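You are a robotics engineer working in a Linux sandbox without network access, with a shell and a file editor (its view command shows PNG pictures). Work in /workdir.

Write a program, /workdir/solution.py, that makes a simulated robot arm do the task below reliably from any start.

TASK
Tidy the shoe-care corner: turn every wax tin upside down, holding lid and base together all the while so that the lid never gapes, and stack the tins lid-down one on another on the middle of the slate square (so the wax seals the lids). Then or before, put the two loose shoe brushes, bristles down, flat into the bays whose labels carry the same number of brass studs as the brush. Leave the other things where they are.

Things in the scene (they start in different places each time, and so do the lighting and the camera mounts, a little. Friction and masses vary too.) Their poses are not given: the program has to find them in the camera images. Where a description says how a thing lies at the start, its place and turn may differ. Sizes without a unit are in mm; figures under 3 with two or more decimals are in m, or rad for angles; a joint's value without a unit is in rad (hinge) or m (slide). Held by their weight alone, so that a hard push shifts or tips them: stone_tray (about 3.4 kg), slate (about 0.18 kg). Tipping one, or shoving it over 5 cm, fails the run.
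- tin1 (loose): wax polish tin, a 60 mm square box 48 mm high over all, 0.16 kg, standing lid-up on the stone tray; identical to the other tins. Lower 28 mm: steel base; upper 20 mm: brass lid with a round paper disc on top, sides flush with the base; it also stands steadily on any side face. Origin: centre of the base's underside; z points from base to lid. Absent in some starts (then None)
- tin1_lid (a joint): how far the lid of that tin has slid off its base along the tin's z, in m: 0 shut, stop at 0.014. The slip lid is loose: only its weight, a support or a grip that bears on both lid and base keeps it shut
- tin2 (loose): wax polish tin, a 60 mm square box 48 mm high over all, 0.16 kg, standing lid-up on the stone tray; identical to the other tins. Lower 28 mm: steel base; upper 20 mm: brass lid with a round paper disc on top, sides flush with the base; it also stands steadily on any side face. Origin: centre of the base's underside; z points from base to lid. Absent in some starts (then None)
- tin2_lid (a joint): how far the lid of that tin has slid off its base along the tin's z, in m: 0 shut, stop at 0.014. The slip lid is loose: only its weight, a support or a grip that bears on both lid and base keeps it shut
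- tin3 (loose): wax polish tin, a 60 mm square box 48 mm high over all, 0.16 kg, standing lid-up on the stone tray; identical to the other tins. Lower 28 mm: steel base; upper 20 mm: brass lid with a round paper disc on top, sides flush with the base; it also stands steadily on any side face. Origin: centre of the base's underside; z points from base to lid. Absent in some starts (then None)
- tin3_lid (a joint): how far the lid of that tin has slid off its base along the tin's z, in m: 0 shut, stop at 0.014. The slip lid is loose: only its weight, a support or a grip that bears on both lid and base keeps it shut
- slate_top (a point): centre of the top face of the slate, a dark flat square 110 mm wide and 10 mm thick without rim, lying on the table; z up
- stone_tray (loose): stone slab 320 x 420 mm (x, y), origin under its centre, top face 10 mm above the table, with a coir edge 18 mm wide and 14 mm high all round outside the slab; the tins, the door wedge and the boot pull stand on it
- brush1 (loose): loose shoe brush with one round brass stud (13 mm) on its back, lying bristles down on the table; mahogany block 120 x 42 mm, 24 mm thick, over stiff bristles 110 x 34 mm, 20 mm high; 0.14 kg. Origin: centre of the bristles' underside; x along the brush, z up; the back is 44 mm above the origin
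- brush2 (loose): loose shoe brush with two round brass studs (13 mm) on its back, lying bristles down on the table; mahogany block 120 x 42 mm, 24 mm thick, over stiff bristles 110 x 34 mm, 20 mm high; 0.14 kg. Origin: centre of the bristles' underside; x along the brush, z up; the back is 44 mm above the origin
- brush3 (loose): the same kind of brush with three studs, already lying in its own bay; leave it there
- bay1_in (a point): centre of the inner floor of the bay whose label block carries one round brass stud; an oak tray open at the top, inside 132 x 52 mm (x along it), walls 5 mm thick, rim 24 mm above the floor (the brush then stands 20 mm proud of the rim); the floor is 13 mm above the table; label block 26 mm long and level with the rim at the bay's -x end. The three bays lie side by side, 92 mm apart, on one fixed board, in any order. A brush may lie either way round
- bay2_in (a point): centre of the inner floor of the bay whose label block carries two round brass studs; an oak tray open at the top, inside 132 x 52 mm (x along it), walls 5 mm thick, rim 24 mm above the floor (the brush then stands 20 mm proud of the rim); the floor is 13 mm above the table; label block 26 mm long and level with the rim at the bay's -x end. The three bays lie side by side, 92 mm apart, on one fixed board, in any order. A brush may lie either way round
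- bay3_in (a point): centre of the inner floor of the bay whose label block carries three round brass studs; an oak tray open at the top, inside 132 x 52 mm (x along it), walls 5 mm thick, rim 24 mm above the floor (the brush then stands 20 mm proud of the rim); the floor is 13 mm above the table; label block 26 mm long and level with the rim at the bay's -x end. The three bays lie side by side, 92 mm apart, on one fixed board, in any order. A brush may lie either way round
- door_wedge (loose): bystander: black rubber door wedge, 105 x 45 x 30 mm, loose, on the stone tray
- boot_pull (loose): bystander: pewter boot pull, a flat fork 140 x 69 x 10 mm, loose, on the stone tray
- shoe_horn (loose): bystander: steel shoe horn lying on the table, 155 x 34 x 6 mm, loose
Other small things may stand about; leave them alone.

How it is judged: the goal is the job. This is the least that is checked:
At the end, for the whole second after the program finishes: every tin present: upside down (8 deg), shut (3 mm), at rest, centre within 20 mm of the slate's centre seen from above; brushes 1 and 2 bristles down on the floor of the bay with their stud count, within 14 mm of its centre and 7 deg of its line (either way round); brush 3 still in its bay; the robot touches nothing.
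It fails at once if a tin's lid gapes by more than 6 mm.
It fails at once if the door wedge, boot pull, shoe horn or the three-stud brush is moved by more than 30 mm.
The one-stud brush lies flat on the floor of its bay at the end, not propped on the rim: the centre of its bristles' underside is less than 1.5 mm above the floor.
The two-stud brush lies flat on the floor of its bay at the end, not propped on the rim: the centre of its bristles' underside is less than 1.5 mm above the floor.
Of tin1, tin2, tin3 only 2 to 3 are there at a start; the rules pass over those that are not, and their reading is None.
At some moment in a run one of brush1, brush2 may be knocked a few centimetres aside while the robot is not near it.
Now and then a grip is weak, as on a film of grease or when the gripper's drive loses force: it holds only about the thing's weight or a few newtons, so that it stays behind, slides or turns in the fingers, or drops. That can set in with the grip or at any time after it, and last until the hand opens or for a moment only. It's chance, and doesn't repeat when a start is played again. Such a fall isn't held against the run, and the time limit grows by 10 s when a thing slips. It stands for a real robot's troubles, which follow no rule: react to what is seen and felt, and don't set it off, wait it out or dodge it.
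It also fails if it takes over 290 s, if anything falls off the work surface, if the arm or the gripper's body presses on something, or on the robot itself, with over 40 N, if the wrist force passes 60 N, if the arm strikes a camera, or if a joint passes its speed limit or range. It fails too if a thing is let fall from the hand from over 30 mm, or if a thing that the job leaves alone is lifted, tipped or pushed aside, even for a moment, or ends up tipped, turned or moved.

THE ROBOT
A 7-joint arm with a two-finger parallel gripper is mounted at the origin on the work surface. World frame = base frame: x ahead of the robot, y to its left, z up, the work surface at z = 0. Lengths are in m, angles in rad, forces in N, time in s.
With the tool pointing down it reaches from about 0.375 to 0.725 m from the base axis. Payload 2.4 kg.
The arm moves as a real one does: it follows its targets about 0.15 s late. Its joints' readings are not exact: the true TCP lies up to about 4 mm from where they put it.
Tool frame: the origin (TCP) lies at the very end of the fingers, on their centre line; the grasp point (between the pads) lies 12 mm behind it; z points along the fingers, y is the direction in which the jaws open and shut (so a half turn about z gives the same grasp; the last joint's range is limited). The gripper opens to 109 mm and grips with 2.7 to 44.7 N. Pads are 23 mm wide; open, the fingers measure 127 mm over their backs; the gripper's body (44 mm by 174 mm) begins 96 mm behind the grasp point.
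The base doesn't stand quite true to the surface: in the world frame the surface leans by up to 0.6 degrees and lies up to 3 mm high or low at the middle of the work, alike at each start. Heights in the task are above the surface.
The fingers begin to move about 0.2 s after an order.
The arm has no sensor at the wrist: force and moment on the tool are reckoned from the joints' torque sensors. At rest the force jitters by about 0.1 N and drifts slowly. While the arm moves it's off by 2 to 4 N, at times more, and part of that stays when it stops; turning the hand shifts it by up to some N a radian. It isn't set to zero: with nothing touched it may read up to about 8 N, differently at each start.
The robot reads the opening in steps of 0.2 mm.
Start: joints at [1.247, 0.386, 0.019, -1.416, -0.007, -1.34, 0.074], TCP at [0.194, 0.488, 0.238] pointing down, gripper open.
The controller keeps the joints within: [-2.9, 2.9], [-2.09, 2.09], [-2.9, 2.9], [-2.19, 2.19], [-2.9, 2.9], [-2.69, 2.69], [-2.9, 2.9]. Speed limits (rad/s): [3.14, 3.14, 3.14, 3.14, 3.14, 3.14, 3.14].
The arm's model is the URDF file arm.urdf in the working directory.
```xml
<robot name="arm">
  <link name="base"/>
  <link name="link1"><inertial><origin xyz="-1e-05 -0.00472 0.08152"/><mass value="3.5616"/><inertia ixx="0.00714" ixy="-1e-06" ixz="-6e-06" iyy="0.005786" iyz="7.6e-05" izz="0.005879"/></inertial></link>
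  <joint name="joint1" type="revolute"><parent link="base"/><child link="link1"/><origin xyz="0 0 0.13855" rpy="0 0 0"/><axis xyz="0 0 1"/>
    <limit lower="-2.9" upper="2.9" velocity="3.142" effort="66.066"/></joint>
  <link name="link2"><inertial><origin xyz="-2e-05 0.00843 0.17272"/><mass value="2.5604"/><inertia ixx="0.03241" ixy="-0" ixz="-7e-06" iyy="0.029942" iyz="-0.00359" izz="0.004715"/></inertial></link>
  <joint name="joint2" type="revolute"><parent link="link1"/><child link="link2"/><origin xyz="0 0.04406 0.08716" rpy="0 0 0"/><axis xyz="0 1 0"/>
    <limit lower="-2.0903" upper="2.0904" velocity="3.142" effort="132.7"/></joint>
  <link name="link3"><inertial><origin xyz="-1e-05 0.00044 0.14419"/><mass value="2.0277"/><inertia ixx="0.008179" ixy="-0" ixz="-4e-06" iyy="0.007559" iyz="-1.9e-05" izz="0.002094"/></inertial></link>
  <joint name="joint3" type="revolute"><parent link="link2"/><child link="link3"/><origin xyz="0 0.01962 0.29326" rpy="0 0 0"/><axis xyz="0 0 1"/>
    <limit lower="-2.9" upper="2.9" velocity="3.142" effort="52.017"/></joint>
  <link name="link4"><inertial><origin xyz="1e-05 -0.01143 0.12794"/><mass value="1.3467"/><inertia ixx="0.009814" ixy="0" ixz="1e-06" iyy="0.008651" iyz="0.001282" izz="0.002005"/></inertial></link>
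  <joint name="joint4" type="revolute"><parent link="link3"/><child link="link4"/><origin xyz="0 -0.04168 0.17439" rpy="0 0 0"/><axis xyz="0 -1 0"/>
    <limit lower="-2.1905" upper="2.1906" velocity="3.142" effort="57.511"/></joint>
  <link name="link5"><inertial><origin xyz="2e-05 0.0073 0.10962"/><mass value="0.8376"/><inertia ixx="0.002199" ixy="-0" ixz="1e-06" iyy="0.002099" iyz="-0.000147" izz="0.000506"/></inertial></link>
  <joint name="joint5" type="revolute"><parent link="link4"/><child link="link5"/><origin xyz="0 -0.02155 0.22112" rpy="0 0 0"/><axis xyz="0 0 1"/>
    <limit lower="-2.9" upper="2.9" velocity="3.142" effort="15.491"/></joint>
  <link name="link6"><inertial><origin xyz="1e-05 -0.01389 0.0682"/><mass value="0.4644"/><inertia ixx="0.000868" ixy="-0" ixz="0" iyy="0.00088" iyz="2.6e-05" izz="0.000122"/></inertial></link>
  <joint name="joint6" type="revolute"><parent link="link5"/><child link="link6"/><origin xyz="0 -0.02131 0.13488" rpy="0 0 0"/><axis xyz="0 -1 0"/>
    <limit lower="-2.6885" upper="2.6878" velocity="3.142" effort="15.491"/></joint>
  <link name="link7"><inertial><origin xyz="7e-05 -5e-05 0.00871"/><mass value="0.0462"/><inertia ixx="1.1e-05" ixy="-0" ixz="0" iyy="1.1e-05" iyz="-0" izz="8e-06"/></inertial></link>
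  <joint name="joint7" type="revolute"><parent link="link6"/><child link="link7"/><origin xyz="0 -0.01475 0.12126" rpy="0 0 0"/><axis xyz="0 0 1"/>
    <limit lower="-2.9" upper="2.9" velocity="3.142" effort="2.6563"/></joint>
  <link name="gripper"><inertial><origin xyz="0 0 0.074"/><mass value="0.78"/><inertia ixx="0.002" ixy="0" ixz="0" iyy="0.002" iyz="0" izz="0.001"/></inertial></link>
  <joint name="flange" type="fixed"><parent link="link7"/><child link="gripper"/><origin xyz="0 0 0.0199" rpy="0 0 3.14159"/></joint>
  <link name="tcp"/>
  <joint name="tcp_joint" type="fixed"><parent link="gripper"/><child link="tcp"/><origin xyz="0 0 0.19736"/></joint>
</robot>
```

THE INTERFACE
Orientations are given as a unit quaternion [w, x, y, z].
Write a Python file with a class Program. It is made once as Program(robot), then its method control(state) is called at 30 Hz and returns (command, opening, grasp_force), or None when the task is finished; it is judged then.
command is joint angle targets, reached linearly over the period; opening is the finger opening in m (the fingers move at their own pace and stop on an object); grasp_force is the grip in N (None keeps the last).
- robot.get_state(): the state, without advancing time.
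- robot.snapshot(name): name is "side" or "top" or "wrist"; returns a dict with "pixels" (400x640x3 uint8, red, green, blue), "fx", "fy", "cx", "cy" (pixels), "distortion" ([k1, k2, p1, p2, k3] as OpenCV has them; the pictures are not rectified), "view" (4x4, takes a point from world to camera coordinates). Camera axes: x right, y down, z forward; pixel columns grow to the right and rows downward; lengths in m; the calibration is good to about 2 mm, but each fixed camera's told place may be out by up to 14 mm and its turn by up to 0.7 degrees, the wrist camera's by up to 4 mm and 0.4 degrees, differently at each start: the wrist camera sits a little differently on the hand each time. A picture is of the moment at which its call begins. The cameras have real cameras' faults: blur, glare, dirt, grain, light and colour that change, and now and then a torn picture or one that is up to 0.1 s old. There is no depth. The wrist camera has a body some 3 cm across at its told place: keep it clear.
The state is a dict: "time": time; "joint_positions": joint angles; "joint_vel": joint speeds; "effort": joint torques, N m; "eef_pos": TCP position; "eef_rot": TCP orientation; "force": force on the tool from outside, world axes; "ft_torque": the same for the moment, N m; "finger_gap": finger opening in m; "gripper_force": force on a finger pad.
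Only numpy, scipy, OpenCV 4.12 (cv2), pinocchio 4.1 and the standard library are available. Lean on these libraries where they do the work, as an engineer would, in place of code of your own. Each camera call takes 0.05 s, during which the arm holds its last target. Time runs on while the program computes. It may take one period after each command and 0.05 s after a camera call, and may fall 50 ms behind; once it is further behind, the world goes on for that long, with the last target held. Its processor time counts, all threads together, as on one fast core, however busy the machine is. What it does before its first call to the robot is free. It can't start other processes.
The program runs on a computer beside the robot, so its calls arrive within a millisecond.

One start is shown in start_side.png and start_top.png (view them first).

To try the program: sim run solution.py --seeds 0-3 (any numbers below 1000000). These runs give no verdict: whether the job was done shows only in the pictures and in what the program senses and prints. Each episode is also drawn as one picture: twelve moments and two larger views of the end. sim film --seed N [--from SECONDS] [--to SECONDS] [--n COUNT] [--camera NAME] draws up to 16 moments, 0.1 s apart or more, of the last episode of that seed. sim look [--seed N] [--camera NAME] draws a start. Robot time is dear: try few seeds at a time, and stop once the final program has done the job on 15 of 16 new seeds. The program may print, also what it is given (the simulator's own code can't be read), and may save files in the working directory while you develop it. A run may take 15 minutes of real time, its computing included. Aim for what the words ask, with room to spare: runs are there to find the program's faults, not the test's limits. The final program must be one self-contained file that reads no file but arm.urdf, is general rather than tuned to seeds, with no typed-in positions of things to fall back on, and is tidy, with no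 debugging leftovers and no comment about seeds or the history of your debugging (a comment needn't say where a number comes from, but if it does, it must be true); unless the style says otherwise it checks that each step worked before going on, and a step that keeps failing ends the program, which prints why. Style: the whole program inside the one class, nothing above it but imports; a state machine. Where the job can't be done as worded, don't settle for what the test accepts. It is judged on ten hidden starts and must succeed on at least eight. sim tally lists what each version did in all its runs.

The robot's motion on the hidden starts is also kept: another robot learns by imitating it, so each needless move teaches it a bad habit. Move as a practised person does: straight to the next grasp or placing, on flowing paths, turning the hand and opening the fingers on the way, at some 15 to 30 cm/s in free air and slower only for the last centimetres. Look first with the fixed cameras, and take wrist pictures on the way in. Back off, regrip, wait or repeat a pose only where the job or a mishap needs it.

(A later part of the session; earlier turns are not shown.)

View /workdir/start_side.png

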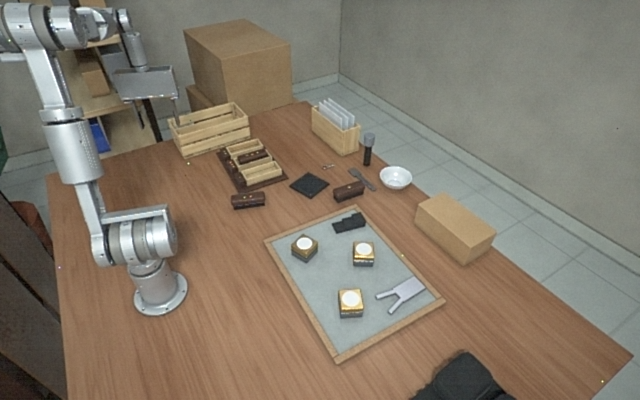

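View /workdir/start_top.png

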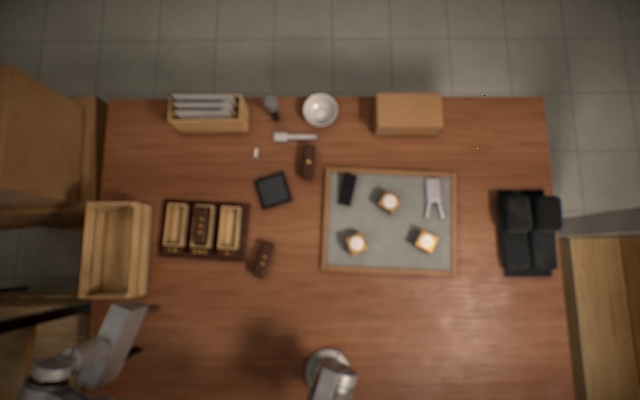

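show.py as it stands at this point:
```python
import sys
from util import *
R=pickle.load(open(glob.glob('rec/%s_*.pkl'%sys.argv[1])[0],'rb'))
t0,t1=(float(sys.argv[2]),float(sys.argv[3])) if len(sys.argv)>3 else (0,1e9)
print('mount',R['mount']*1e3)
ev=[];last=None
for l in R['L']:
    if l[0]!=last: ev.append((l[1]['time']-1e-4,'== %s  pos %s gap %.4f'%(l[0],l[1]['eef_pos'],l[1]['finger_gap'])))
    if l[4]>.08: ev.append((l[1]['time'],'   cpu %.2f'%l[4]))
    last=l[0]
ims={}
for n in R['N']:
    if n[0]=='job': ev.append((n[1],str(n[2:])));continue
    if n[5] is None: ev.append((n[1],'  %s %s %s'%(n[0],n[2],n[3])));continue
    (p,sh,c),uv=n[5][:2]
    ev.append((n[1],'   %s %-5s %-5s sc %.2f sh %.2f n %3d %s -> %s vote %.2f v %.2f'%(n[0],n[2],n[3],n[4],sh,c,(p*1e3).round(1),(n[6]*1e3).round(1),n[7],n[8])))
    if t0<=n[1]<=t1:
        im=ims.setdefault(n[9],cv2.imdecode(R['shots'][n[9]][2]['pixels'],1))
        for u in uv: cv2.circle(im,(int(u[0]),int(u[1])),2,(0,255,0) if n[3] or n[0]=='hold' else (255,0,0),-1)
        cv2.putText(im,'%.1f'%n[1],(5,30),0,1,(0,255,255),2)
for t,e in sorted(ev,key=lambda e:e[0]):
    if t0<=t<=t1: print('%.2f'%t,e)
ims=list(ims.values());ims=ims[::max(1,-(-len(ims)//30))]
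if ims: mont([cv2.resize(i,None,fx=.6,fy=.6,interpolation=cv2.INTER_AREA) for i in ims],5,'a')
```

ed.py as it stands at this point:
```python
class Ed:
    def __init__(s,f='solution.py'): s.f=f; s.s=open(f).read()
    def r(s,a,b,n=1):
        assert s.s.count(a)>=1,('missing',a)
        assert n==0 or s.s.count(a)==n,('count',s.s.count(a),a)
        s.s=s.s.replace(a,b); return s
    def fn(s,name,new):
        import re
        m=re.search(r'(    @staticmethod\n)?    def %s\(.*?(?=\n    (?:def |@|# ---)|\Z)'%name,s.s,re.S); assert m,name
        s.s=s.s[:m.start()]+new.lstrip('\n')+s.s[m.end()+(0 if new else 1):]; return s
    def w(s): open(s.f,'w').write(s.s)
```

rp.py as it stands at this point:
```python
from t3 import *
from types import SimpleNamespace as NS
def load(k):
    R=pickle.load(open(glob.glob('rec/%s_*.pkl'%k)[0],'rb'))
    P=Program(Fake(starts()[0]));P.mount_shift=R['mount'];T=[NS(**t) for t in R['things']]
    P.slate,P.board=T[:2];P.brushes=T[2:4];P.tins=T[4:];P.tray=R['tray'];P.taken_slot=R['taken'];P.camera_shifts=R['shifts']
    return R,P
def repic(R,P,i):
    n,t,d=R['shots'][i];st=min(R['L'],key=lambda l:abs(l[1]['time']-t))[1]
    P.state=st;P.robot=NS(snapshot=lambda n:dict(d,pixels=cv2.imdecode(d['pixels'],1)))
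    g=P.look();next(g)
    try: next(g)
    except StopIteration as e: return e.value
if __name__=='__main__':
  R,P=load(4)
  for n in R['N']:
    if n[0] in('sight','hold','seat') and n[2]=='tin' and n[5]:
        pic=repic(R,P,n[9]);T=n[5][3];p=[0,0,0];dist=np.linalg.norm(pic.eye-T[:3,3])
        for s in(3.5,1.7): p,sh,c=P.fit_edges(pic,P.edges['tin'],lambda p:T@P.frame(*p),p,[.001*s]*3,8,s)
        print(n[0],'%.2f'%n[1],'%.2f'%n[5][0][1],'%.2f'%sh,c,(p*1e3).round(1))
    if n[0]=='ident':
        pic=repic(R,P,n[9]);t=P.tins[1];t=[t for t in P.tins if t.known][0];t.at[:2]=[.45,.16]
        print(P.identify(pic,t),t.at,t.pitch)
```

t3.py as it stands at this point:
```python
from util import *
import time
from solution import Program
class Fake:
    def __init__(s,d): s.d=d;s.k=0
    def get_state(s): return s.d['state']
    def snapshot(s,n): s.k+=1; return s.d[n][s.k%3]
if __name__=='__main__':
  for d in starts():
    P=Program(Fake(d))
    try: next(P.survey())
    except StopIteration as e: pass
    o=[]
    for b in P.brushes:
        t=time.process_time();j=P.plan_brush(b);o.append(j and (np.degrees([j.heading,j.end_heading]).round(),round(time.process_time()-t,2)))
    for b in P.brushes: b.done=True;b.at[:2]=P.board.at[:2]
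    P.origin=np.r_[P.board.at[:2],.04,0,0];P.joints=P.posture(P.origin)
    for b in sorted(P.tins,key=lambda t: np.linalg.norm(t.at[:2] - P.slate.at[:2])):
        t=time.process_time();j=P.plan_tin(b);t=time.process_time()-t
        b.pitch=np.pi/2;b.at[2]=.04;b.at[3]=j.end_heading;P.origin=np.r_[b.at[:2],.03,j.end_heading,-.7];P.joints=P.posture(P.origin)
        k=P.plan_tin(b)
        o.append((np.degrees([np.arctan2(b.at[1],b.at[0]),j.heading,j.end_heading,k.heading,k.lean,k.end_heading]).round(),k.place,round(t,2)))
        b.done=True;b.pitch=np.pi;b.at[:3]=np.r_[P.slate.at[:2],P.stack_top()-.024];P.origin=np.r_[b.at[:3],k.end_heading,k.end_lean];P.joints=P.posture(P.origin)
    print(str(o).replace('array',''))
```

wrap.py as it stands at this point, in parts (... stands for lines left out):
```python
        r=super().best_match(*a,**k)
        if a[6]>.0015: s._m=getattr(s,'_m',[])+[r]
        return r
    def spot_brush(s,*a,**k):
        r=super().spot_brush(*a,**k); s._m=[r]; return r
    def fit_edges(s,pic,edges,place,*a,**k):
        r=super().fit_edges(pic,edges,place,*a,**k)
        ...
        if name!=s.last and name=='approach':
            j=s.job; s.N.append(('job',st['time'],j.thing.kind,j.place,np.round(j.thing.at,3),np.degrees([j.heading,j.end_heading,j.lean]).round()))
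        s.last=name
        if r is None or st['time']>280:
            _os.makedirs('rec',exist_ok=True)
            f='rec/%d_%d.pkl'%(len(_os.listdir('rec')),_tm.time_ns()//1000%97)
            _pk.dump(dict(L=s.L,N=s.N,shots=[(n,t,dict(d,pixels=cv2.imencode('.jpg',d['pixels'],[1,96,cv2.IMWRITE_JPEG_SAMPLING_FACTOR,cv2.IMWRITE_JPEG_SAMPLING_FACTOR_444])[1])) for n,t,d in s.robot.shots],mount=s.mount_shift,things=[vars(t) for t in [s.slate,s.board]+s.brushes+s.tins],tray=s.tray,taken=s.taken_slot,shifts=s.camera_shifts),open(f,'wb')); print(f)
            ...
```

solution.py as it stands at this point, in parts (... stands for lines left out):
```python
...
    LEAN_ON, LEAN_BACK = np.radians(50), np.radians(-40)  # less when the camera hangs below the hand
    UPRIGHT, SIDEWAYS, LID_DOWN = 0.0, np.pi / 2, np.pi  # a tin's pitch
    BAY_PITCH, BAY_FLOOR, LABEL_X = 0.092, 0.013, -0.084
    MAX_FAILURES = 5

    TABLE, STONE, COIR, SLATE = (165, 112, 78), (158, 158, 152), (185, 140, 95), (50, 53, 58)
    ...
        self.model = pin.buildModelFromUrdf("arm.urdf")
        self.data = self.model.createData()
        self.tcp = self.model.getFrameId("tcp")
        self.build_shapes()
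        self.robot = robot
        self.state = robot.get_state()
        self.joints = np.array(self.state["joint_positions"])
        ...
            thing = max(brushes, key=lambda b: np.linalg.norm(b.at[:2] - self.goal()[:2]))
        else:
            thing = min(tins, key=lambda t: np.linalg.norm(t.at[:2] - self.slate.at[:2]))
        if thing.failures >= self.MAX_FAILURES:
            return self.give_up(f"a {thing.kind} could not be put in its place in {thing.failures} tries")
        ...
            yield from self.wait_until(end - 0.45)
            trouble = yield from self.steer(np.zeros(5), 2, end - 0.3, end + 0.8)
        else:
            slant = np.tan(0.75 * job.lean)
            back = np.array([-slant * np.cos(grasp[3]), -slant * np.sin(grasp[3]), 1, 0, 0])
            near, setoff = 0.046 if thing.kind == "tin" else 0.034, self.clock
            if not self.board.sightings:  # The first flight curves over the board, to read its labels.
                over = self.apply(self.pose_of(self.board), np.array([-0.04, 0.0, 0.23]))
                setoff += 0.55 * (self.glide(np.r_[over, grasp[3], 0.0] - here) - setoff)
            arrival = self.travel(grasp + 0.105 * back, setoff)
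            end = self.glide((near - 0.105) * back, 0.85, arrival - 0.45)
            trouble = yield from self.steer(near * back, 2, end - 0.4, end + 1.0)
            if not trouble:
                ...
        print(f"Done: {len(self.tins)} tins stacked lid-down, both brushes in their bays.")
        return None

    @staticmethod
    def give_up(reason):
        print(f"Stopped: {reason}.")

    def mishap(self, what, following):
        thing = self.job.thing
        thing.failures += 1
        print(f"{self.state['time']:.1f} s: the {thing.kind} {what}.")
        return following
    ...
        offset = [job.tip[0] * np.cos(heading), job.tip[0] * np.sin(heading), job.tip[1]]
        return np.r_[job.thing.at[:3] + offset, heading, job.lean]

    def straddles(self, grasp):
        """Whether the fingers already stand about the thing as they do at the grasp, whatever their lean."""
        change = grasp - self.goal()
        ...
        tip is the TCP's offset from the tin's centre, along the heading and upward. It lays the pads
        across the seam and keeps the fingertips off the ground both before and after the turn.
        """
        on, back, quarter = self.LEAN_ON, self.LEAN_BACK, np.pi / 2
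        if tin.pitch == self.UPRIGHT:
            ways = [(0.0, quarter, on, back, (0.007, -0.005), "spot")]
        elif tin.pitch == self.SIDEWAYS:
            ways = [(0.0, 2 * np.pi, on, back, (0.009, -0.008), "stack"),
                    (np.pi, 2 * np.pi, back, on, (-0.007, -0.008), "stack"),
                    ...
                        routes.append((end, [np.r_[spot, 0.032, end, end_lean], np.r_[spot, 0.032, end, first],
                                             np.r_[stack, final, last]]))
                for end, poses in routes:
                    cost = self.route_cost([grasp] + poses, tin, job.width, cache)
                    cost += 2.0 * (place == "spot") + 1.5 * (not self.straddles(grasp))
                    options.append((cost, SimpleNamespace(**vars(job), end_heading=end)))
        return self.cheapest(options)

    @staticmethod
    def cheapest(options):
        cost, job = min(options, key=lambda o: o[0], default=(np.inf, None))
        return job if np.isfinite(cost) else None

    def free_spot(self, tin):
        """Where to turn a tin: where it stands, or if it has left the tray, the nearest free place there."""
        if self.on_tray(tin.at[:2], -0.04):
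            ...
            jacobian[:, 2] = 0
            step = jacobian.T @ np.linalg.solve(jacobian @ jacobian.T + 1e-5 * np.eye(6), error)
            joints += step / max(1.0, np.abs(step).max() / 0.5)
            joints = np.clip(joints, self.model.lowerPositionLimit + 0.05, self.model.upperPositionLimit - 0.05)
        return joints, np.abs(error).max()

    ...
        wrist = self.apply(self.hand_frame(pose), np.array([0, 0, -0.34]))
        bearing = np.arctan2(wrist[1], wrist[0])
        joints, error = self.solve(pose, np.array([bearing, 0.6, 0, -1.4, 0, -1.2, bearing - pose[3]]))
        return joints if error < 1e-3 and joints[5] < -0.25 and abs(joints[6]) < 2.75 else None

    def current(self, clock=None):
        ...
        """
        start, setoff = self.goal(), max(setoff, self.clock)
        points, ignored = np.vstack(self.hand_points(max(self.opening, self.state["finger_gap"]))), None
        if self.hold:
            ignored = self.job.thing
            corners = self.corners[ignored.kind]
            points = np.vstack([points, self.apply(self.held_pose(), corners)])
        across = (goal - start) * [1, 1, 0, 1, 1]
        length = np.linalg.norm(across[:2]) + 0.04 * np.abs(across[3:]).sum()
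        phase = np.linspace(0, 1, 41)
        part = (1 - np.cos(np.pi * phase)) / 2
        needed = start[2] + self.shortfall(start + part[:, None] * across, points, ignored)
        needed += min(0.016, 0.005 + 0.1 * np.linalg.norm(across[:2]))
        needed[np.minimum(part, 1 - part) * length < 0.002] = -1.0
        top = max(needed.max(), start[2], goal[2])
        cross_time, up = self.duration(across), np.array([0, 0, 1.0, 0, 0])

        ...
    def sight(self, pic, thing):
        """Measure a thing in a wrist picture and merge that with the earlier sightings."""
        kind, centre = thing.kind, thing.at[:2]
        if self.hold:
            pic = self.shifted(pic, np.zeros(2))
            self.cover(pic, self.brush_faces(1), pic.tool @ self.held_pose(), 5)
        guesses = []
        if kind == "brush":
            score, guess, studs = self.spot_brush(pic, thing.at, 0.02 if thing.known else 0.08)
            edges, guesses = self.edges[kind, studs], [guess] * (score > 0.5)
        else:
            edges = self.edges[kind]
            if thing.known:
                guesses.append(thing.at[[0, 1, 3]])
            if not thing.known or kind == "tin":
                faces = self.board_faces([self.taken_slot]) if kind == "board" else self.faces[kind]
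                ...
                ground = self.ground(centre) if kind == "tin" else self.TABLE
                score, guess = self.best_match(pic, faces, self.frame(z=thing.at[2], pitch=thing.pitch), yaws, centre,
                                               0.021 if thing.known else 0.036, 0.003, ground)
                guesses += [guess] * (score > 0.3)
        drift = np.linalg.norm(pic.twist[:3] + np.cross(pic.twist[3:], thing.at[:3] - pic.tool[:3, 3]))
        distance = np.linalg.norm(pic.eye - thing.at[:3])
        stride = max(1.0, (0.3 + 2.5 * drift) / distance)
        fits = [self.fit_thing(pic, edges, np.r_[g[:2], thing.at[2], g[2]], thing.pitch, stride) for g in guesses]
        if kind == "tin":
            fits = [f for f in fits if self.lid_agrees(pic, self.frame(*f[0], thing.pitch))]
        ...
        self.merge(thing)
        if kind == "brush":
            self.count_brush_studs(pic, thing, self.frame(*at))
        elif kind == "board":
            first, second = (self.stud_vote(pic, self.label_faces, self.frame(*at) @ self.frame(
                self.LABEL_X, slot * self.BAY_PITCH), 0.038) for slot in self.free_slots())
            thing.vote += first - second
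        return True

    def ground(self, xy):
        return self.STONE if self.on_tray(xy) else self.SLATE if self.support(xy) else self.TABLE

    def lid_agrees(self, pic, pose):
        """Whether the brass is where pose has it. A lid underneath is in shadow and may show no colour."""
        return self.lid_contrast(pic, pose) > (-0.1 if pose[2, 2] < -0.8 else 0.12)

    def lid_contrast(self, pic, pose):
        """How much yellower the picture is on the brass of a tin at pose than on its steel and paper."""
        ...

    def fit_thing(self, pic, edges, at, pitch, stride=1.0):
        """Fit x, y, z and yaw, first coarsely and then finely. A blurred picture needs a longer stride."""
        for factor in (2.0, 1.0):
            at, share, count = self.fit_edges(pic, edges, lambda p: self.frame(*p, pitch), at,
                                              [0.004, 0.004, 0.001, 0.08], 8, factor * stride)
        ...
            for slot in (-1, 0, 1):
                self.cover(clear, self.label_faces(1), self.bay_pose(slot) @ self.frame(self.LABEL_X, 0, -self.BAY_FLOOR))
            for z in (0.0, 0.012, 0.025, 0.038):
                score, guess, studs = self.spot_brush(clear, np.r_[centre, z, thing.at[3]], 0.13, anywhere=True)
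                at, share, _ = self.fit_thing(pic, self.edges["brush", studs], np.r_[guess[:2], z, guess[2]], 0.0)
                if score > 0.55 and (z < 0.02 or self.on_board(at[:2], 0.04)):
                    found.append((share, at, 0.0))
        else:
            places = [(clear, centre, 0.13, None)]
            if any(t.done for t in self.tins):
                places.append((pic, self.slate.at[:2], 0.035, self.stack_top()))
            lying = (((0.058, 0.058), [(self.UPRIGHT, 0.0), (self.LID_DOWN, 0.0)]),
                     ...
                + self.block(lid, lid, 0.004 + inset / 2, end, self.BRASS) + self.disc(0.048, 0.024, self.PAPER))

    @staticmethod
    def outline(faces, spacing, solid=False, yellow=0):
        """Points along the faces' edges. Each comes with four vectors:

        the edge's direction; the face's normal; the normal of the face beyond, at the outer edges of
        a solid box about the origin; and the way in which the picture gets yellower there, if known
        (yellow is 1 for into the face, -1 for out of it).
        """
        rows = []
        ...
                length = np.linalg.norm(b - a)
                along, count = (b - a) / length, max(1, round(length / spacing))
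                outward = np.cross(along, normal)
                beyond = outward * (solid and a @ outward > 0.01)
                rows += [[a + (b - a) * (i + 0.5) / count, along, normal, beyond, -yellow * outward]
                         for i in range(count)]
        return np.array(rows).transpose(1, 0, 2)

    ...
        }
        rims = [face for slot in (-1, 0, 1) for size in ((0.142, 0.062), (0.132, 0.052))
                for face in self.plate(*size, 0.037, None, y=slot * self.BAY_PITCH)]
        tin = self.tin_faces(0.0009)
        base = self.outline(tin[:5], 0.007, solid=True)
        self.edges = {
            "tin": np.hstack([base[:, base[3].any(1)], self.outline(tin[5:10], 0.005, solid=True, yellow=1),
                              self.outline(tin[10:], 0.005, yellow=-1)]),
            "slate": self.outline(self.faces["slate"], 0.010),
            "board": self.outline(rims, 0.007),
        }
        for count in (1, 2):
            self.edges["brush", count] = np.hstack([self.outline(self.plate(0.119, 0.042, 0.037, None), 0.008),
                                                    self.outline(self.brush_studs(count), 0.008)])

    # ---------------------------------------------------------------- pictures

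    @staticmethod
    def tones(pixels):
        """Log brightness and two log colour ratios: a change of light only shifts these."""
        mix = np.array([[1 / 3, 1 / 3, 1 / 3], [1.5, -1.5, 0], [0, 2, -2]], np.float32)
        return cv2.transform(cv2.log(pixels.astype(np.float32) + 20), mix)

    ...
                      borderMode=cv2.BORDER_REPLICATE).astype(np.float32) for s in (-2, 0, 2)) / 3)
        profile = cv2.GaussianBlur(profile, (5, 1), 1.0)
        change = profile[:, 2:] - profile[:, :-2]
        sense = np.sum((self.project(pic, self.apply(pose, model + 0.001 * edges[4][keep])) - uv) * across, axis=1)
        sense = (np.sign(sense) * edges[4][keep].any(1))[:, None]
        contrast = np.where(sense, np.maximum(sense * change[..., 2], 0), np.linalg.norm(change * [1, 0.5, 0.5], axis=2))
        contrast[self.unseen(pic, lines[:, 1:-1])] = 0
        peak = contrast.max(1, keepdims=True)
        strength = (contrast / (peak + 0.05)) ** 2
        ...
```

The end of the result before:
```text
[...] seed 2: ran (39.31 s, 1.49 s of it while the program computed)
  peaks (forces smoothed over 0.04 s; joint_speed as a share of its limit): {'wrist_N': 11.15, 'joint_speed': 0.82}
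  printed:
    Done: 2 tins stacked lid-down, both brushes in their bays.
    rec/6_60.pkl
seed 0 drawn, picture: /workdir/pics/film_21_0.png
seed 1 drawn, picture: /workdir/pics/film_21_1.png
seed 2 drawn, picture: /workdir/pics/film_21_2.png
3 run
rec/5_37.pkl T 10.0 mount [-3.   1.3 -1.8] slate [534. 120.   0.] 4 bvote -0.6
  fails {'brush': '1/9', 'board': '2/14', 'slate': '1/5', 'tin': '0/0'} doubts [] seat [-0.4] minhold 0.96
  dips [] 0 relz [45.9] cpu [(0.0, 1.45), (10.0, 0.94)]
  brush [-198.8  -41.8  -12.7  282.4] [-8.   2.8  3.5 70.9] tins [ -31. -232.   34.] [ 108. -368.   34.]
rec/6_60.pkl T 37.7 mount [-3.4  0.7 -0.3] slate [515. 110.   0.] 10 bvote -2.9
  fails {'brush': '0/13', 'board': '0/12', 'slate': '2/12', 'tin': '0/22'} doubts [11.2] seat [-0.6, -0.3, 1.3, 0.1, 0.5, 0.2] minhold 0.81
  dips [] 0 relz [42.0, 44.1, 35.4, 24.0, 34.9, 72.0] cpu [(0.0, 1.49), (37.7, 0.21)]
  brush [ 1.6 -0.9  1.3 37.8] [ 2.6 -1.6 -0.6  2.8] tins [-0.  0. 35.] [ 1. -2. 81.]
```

```bash
cd /workdir; python3 show.py 5 5 13; sim film --seed 1 --from 28.5 --to 31.1 --n 12 --camera side
```

View /workdir/pics/a.png

View /workdir/pics/film_21_1.png

```text
mount [-3.0184  1.2655 -1.8005]
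5.29 == grasp  pos [0.6701 0.0812 0.0341] gap 0.0679
5.76 == carry  pos [0.6701 0.0808 0.0303] gap 0.0418
5.76    seat brush True  sc 0.00 sh 0.94 n  48 [-0.4] -> [-0.4 -0.  -0. ] vote 0.00 v 35.00
6.04    hold brush False sc 0.00 sh 0.96 n  48 [-0.2 -1.  -9.7] -> [-0.4 -0.  -0. ] vote 0.00 v 35.00
6.26    hold brush False sc 0.00 sh 1.00 n  48 [-0.1 -1.1 -9. ] -> [-0.4 -0.  -0. ] vote 0.00 v 35.00
6.47    hold brush False sc 0.00 sh 1.00 n  48 [-0.  -1.3 -8.1] -> [-0.4 -0.  -0. ] vote 0.00 v 35.00
6.69    hold brush False sc 0.00 sh 0.98 n  48 [-0.  -1.2 -7.9] -> [-0.4 -0.  -0. ] vote 0.00 v 35.00
6.91    hold brush False sc 0.00 sh 0.98 n  48 [-0.1 -1.1 -8.4] -> [-0.4 -0.  -0. ] vote 0.00 v 35.00
7.12    hold brush False sc 0.00 sh 0.98 n  48 [ -0.2  -1.  -10.1] -> [-0.4 -0.  -0. ] vote 0.00 v 35.00
7.12    sight board True  sc 0.00 sh 0.81 n  48 [515.5 398.4  -0.2 -13.9] -> [515.5 398.4  -0.2 -13.9] vote -0.64 v 0.30
7.34    hold brush False sc 0.00 sh 0.98 n  48 [ 0.7 -1.9  0.2] -> [-0.4 -0.  -0. ] vote 0.00 v 35.00
7.34    sight board True  sc 0.00 sh 0.56 n  88 [521.2 403.4   0.4 -77.5] -> [514.6 403.1   0.1  21.9] vote -0.64 v 0.25
7.56    hold brush False sc 0.00 sh 0.98 n  48 [  0.1  -1.6 -10.6] -> [-0.4 -0.  -0. ] vote 0.00 v 35.00
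7.56    sight board True  sc 0.00 sh 0.55 n 163 [519.6 400.5  -1.1 -29.2] -> [519.6 400.5  -1.1 -29.2] vote -0.64 v 0.19
7.78    hold brush False sc 0.00 sh 0.98 n  48 [-0.3 -0.5 -7.2] -> [-0.4 -0.  -0. ] vote 0.00 v 35.00
7.78    sight board False sc 0.00 sh 0.50 n 188 [517.8 399.8  -1.  -33.9] -> [519.6 400.5  -1.1 -29.2] vote -0.64 v 0.15
8.26 == release  pos [0.5217 0.3986 0.0459] gap 0.0418
8.62    sight board True  sc 0.00 sh 0.58 n 148 [519.6 400.2  -0.4 -20.6] -> [519.6 400.2  -0.4 -21. ] vote -0.64 v 0.01
8.62    sight brush True  sc 0.76 sh 0.57 n  40 [511.5 403.2  16.   50.1] -> [511.5 403.2  16.   50.1] vote -2.53 v 0.01
8.71    sight board True  sc 0.00 sh 0.58 n 153 [519.6 400.2  -0.2 -20.5] -> [519.6 400.2  -0.3 -20.8] vote -0.64 v 0.00
8.71    sight brush True  sc 0.79 sh 0.57 n  40 [511.7 403.1  16.2  50.8] -> [511.6 403.1  16.1  50.4] vote -2.53 v 0.00
8.79 == recover  pos [0.5204 0.3999 0.0454] gap 0.0677
8.79    sight board True  sc 0.00 sh 0.58 n 152 [519.6 400.2  -0.2 -20.3] -> [519.6 400.2  -0.3 -20.6] vote -0.64 v 0.00
8.79    sight brush True  sc 0.78 sh 0.55 n  40 [511.8 403.1  16.4  50.1] -> [511.7 403.1  16.2  50.3] vote -2.53 v 0.00
9.88    ident brush False sc 0.00 sh 0.00 n   0 [511.7 403.1  16.2  50.3] -> [511.7 403.1  16.2  50.3] vote 0.00 v 0.00
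9.96    cpu 0.94
9.96    ident brush False sc 0.00 sh 0.00 n   0 [511.7 403.1  16.2  50.3] -> [511.7 403.1  16.2  50.3] vote 0.00 v 0.00
picture: /workdir/pics/part_0_1.png
```

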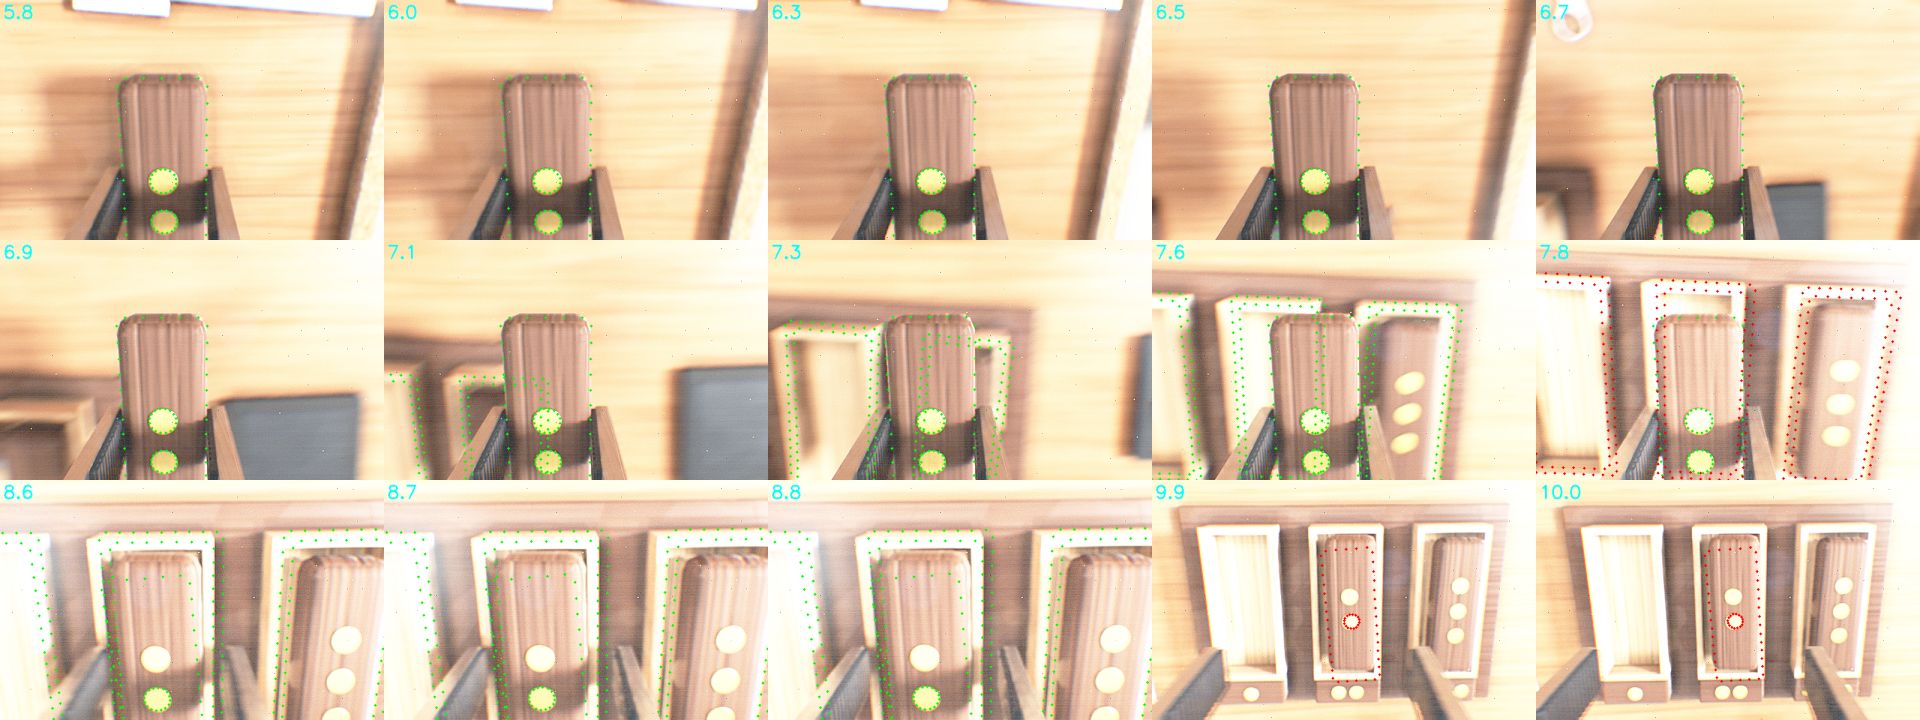

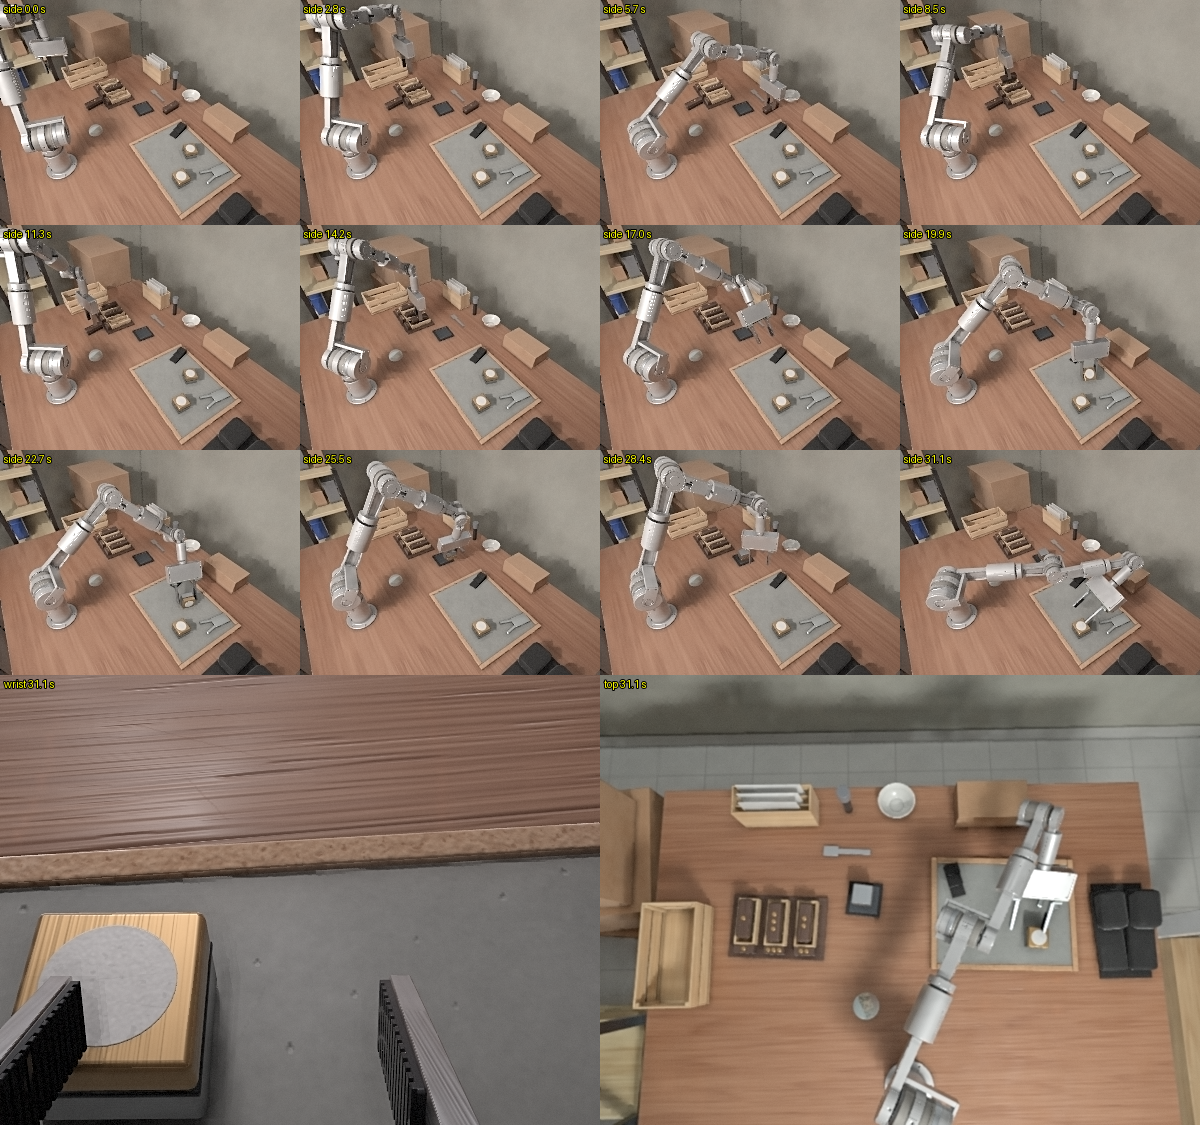

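```bash
cd /workdir; python3 - <<'E'
from ed import Ed
e=Ed()
e.r("solid=False, yellow=0):","solid=False, inside=(0, 0, 0)):")
e.r('''        a solid box about the origin; and the way in which the picture gets yellower there, if known
        (yellow is 1 for into the face, -1 for out of it).''','''        a solid box about the origin; and which tones rise on stepping into the face, if that is known.''')
e.r('''along, normal, beyond, -yellow * outward]
                         for i in range(count)]''','''along, normal, beyond, inside] for i in range(count)]''')
a=e.s.index("        rims = [");b=e.s.index("    # ---------------------------------------------------------------- pictures")
e.s=e.s[:a]+'''        tin = self.tin_faces(0.0009)
        base = self.outline(tin[:5], 0.007, solid=True)
        bay = np.hstack([self.outline(self.block(0.142, 0.062, 0.009, 0.037, self.OAK), 0.007, True, (1, 0, 0)),
                         self.outline(self.plate(0.132, 0.052, 0.037, None), 0.012, False, (-1, 0, 0))])
        bays = [bay.copy() for _ in range(3)]
        for slot, edges in zip((-1, 0, 1), bays):
            edges[0, :, 1] += slot * self.BAY_PITCH
        self.edges = {
            "tin": np.hstack([base[:, base[3].any(1)], self.outline(tin[5:10], 0.005, True, (0, 0, 1)),
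                              self.outline(tin[10:], 0.005, False, (0, 0, -1))]),
            "slate": self.outline(self.faces["slate"], 0.008, True, (-0.3, -0.6, -0.4)),
            "board": np.hstack(bays),
        }
        for count in (1, 2):
            self.edges["brush", count] = np.hstack([self.outline(self.plate(0.119, 0.042, 0.037, None), 0.008),
                                                    self.outline(self.brush_studs(count), 0.008, False, (0.7, 0, 0.7))])

'''+e.s[b:]
e.r("beyond = outward * (solid and a @ outward > 0.01)","beyond = outward * (solid and a @ outward > 0.008)")
a=e.s.index("        sense = np.sum((self.project");b=e.s.index("        contrast[self.unseen")
e.s=e.s[:a]+'''        inward = self.project(pic, self.apply(pose, model + 0.001 * np.cross(edges[2][keep], edges[1][keep]))) - uv
        rise = np.sign(np.sum(inward * across, axis=1))[:, None] * edges[4][keep]
        contrast = np.where(rise.any(1)[:, None], np.maximum(np.einsum("nsc,nc->ns", change, rise), 0),
                            np.linalg.norm(change * [1, 0.5, 0.5], axis=2))
'''+e.s[b:]
e.r('''        if self.hold:
            pic = self.shifted(pic, np.zeros(2))
            self.cover(pic, self.brush_faces(1), pic.tool @ self.held_pose(), 5)
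        guesses = []
        if kind == "brush":
            score, guess, studs = self.spot_brush(pic, thing.at, 0.02 if thing.known else 0.08)
            edges, guesses = self.edges[kind, studs], [guess] * (score > 0.5)
        else:
            edges = self.edges[kind]
            if thing.known:
                guesses.append(thing.at[[0, 1, 3]])
''','''        if kind == "board":
            pic = self.shifted(pic, np.zeros(2))
            self.cover(pic, self.brush_faces(1)[-2:], self.bay_pose(self.taken_slot), 2)
            for brush in self.brushes:
                if self.hold and brush is self.job.thing:
                    self.cover(pic, self.brush_faces(1), pic.tool @ self.held_pose(), 5)
                elif brush.known:
                    self.cover(pic, self.brush_faces(1)[-2:], self.pose_of(brush), 2)
        if kind == "brush":
            guesses = self.spot_brush(pic, thing, thing.at[2], 0.025 if thing.known else 0.08, not thing.known)
        else:
            guesses = [(thing.at[[0, 1, 3]], self.edges[kind])] * thing.known
''')
e.r("guesses += [guess] * (score > 0.3)","guesses += [(guess, self.edges[kind])] * (score > 0.3)")
e.r("fits = [self.fit_thing(pic, edges, np.r_[g[:2], thing.at[2], g[2]], thing.pitch, stride) for g in guesses]","fits = [self.fit_thing(pic, edges, np.r_[g[:2], thing.at[2], g[2]], thing.pitch, stride) for g, edges in guesses]")
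e.fn('spot_brush','''
    def spot_brush(self, pic, brush, z, reach, off_board):
        """Look for a brush by its studs. Returns x, y, yaw and the edge model for each possible stud count."""
        cell, centre = 0.002, brush.at[:2]
        stud = self.plate(0.022, 0.022, 0.044, self.MAHOGANY) + self.brush_studs(1)
        scores = self.search(pic, stud, self.frame(z=z), [0.0], centre, reach, cell, self.MAHOGANY, 0.0)[0].ravel()
        xy = self.grid(centre, reach, cell).reshape(-1, 2)
        if off_board:
            scores = scores * ~self.on_board(xy)
        first = scores.argmax()
        if scores[first] < 0.5:
            return []
        partners = scores * (np.abs(np.linalg.norm(xy - xy[first], axis=1) - 0.022) < 0.004)
        ways = []
        if brush.vote > -0.5:
            ways.append((1, xy[first], np.radians(range(0, 180, 6))))
        if brush.vote < 0.5 and partners.max() > 0.3:
            step = xy[partners.argmax()] - xy[first]
            ways.append((2, xy[first] + step / 2, np.arctan2(step[1], step[0]) + np.radians([-8, -4, 0, 4, 8])))
        guesses = []
        for count, middle, yaws in ways:
            yaw = max(yaws, key=lambda a: self.side_contrast(pic, self.frame(*middle, z, a)))
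            guesses.append((np.r_[middle, brush.at[3] + self.wrap(yaw - brush.at[3], np.pi)], self.edges["brush", count]))
        return guesses
''')
a=e.s.index("                score, guess, studs = self.spot_brush(clear");b=e.s.index("        else:\n            places = [(clear")
e.s=e.s[:a]+'''                for (x, y, yaw), edges in self.spot_brush(clear, thing, z, 0.13, False):
                    at, share, _ = self.fit_thing(pic, edges, np.r_[x, y, z, yaw], 0.0, 1.2)
                    if z < 0.02 or self.on_board(at[:2], 0.04):
                        found.append((share, at, 0.0))
'''+e.s[b:]
e.r("for factor in (2.0, 1.0):","for factor in (2.5, 1.5, 1.0):")
# reach
e.r('''            slant = np.tan(0.75 * job.lean)
            back = np.array([-slant * np.cos(grasp[3]), -slant * np.sin(grasp[3]), 1, 0, 0])
''','''            back = self.way_in(grasp)
''')
e.r("0.105 * back, setoff","self.HOVER * back, setoff").r("(near - 0.105)","(near - self.HOVER)").r("    MAX_FAILURES","    HOVER = 0.105\n    MAX_FAILURES")
e.r("    def straddles(",'''    @staticmethod
    def way_in(grasp):
        """The hand's offset from a grasp per metre of height above it: a line that keeps the thing in view."""
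        slant = 0.6 * grasp[4]
        return np.array([-slant * np.cos(grasp[3]), -slant * np.sin(grasp[3]), 1, 0, -2.5 * grasp[4]])

    def straddles(''')
e.r('''        on, back, quarter = self.LEAN_ON, self.LEAN_BACK, np.pi / 2
        if tin.pitch == self.UPRIGHT:
            ways = [(0.0, quarter, on, back, (0.007, -0.005), "spot")]
''','''        on, back, quarter = self.LEAN_ON, self.LEAN_BACK, np.pi / 2
        if tin.pitch == self.UPRIGHT:
            ways = [(0.0, quarter, on - less, back - less, (0.007, -0.005), "spot") for less in (0.0, 0.15)]
''')
e.r('''                    cost = self.route_cost([grasp] + poses, tin, job.width, cache)
                    cost += 2.0 * (place == "spot") + 1.5 * (not self.straddles(grasp))
''','''                    poses = [grasp] + poses
                    if not self.straddles(grasp):
                        poses.insert(0, grasp + self.HOVER * self.way_in(grasp))
                    cost = self.route_cost(poses, tin, job.width, cache)
                    cost += 2.0 * (place == "spot") + 1.5 * (not self.straddles(grasp)) + 6.0 * max(back - end_lean, 0)
''')
e.r("joints = np.clip(joints, self.model.lowerPositionLimit + 0.05, self.model.upperPositionLimit - 0.05)","joints = np.clip(joints, *self.limits)")
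e.r("        self.build_shapes()\n","        self.limits = self.model.lowerPositionLimit + 0.05, self.model.upperPositionLimit - 0.05\n        self.limits[1][3] = -0.25  # The elbow never straightens.\n        self.build_shapes()\n")
e.r("joints[5] < -0.25 and abs","joints[5] < -0.25 and joints[3] < -0.45 and abs")
e.w()
e=Ed('wrap.py').r("r=super().spot_brush(*a,**k); s._m=[r]; return r","r=super().spot_brush(*a,**k); return r")
e.r("        if r is None or st['time']>280:\n","        big=np.linalg.norm(st['force'])>25\n        if r is None or st['time']>280 or big:\n").w()
E
cat > t4.py <<'E'
from rp import *
import sys
for k in sys.argv[1:]:
  R,P=load(k);ims=[]
  P.board.sightings=[];P.board.at[:2]+=.004;P.board.known=False;P.board.vote=0
  for n in R['N']:
    if n[0]=='sight' and n[2]=='board':
        pic=repic(R,P,n[9]);out=[]
        f=Program.fit_thing
        def g(*a): r=f(P,*a);out.append(r);return r
        P.fit_thing=g
        st=[l for l in R['L'] if abs(l[1]['time']-n[1])<1e-3][0]
        P.hold=None
        for b in P.brushes: b.known=False
        if st[0]=='carry':
            h=[m for m in R['N'] if m[0]=='hold' and m[9]==n[9]][0];P.job=NS(thing=P.brushes[0]);P.hold=NS(grip=np.linalg.inv(pic.tool)@h[5][3],slip=np.zeros(3))
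        ok=P.sight(pic,P.board)
        print('%.2f'%n[1],st[0],ok,[((r[0]*1e3).round(1),round(r[1],2),r[2]) for r in out],'was',n[5] and ((n[5][0][0]*1e3).round(1),round(n[5][0][1],2)),'%.1f'%P.board.vote)
    if n[0]=='ident' and n[2]=='brush':
        pic=repic(R,P,n[9]);t=min(P.brushes,key=lambda b:np.linalg.norm(b.at[:2]-n[6][:2]));print(P.identify(pic,t),t.at,P.in_place(t))
E
python3 t4.py 5 4 | sed 's/array//g'; python3 t3.py
```

```text
2.41 approach False [] was None 0.0
2.62 approach True [(([517.2, 403.6,  -0.2, -23. ]), 0.9, 69)] was (([513.2, 402.8,  -0. ,  35.4]), 0.71) -0.2
2.84 approach True [(([514.1, 405.3,  -0.1, -10.3]), 0.83, 98)] was (([514.6, 403.1,   0.1,  21.9]), 0.65) -0.2
3.06 approach True [(([511.5, 407.1,   1.6, -38.8]), 0.76, 179)] was (([512.2, 412.3,   0.9,  19.2]), 0.63) -0.8
3.27 approach True [(([520.9, 407.1,   2.1, -30.8]), 0.82, 222)] was (([522.4, 399. ,  -1.2, -44.2]), 0.69) -0.8
3.49 approach True [(([517. , 409.3,   2.9, -23.7]), 0.76, 182)] was (([520.9, 400. ,  -0.2, -39. ]), 0.63) -0.8
3.71 approach True [(([517. , 408.1,   3.6, -28.5]), 0.99, 91)] was (([522.4, 396.5,  -0.5, -32.2]), 0.84) -0.8
7.12 carry True [(([515. , 410.3,   3.4, -23.5]), 0.74, 46)] was (([515.5, 398.4,  -0.2, -13.9]), 0.81) -0.8
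7.34 carry True [(([515.3, 406.9,   2.6, -13.9]), 0.79, 77)] was (([521.2, 403.4,   0.4, -77.5]), 0.56) -0.8
7.56 carry True [(([516.2, 406.7,   4.8, -12.8]), 0.75, 122)] was (([519.6, 400.5,  -1.1, -29.2]), 0.55) -0.8
7.78 carry True [(([518.5, 406.7,   5.3, -22.2]), 0.77, 137)] was (([517.8, 399.8,  -1. , -33.9]), 0.5) -0.8
8.62 release True [(([517.2, 405.6,   3.2, -21. ]), 0.84, 116)] was (([519.6, 400.2,  -0.4, -20.6]), 0.58) -0.8
8.71 release True [(([517.1, 405.6,   2.7, -20.3]), 0.86, 117)] was (([519.6, 400.2,  -0.2, -20.5]), 0.58) -0.8
8.79 recover True [(([517.1, 405.5,   2.7, -19.9]), 0.88, 119)] was (([519.6, 400.2,  -0.2, -20.3]), 0.58) -0.8
False [0.5117 0.4031 0.0162 0.0503] False
False [0.5117 0.4031 0.0162 0.0503] False
2.40 approach False [] was None 0.0
2.62 approach True [(([501.4, 388.8,   1.4,   5.9]), 0.9, 71)] was (([500.6, 393.8,  -0.2,  -6.2]), 0.75) -0.1
2.83 approach True [(([499.6, 391.5,   1.5,   9.2]), 0.92, 109)] was (([498.9, 395.6,  -0.5,  37.1]), 0.86) -0.9
3.05 approach True [(([499.7, 392.8,   2.3,   7. ]), 0.94, 172)] was (([498.6, 395.4,  -0. ,  32.8]), 0.72) -1.7
7.02 carry True [(([499.1, 392.2,   2.3,  16.5]), 0.81, 75)] was (([500.4, 395.6,  -0.3,  23. ]), 0.7) -1.7
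7.23 carry True [(([500.4, 392.2,   2.8,  14.9]), 0.84, 69)] was (([499.9, 392.2,   0.3,  17.1]), 0.73) -1.7
8.42 approach True [(([499.6, 392.1,   2.4,  12.1]), 0.81, 69)] was (([499.5, 392.3,   1.3,  12.4]), 0.84) -1.7
12.07 carry True [(([499.4, 393.5,   2.7,  15. ]), 0.99, 81)] was (([500.4, 395.8,   0.8,  56.9]), 0.81) -2.6
12.28 carry True [(([499.2, 393.2,   3.5,  25.2]), 0.94, 97)] was (([499.7, 393.2,   1.7,  47.1]), 0.69) -2.8
12.50 carry True [(([497.9, 393. ,   3.4,  23.7]), 0.81, 110)] was (([498.3, 393.1,   2.9,  21.8]), 0.67) -2.8
13.52 approach True [(([498.5, 393. ,   1.8,  13.6]), 0.85, 78)] was (([498.4, 393.1,   1.2,  13.3]), 0.9) -2.8
[(([15.,  0.]), 0.0), (([0., 0.]), 0.0), (([ -12., -140.,  -95.,  -95.,   50.,  -87.]), 'stack', 0.05), (([ -21., -110., -100., -100.,   50.,  -87.]), 'stack', 0.04)]
[(([ 0., -3.]), 0.0), (([15., -3.]), 0.0), (([ -29., -110., -110., -110.,   50.,  -96.]), 'stack', 0.04), (([ -43., -180., -135., -135.,   50.,  -96.]), 'stack', 0.05)]
[(([15.,  3.]), 0.0), (([0., 3.]), 0.0), (([ -11., -130., -110., -110.,   50., -108.]), 'stack', 0.05), (([ -18., -120., -100., -100.,   50., -108.]), 'stack', 0.03)]
[(([-15.,  -3.]), 0.0), (([-15.,  -3.]), 0.0), (([ -17.,  -90., -100., -100.,   50.,  -99.]), 'stack', 0.03), (([ -22., -110., -110., -110.,   50.,  -99.]), 'stack', 0.03), (([ -36., -150., -120., -120.,   50.,  -99.]), 'stack', 0.03)]
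[(([30.,  0.]), 0.0), (([0., 0.]), 0.0), (([ -18., -110., -110., -110.,   50., -102.]), 'stack', 0.04), (([ -26., -100., -100., -100.,   50., -102.]), 'stack', 0.04), (([ -42., -120., -120., -120.,   50., -102.]), 'stack', 0.04)]
[(([ 0., -3.]), 0.0), (([ 0., -3.]), 0.0), (([  -9., -120., -110., -110.,   50., -105.]), 'stack', 0.03), (([ -19., -130., -110., -110.,   50., -105.]), 'stack', 0.03)]
[(([ 0., -3.]), 0.0), (([-15.,  -3.]), 0.0), (([ -13., -150., -105., -105.,   50.,  -81.]), 'stack', 0.04), (([ -22., -100., -100., -100.,   50.,  -81.]), 'stack', 0.03), (([ -36., -160., -130., -130.,   50.,  -81.]), 'stack', 0.05)]
[(([ 0., -3.]), 0.0), (([30., -3.]), 0.0), (([ -18., -120., -110., -110.,   50.,  -81.]), 'stack', 0.04), (([ -25.,  -60., -105., -105.,   50.,  -81.]), 'stack', 0.04), (([ -40.,  -90., -135., -135.,   50.,  -81.]), 'stack', 0.05)]
[(([ 0., -3.]), 0.0), (([-15.,  -3.]), 0.0), (([ -14., -110., -110., -110.,   50.,  -93.]), 'stack', 0.03), (([ -19.,  -80., -100., -100.,   50.,  -93.]), 'stack', 0.04)]
[(([0., 3.]), 0.0), (([0., 3.]), 0.0), (([ -20., -120., -110., -110.,   50.,  -75.]), 'stack', 0.03), (([ -22.,  -60., -105., -105.,   50.,  -75.]), 'stack', 0.03), (([ -38., -150., -130., -130.,   50.,  -75.]), 'stack', 0.03)]
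[(([15., -3.]), 0.0), (([ 0., -3.]), 0.0), (([ -12., -100., -100., -100.,   50.,  -84.]), 'stack', 0.03), (([-20.,  40.,  70.,  70.,  50.,  96.]), 'stack', 0.03), (([-34.,  40.,  40.,  40.,  50.,   6.]), 'stack', 0.03)]
[(([0., 0.]), 0.0), (([-15.,   0.]), 0.0), (([ -20.,  -90., -100., -100.,   50., -102.]), 'stack', 0.04), (([ -26.,  -90., -110., -110.,   50., -102.]), 'stack', 0.03)]
```

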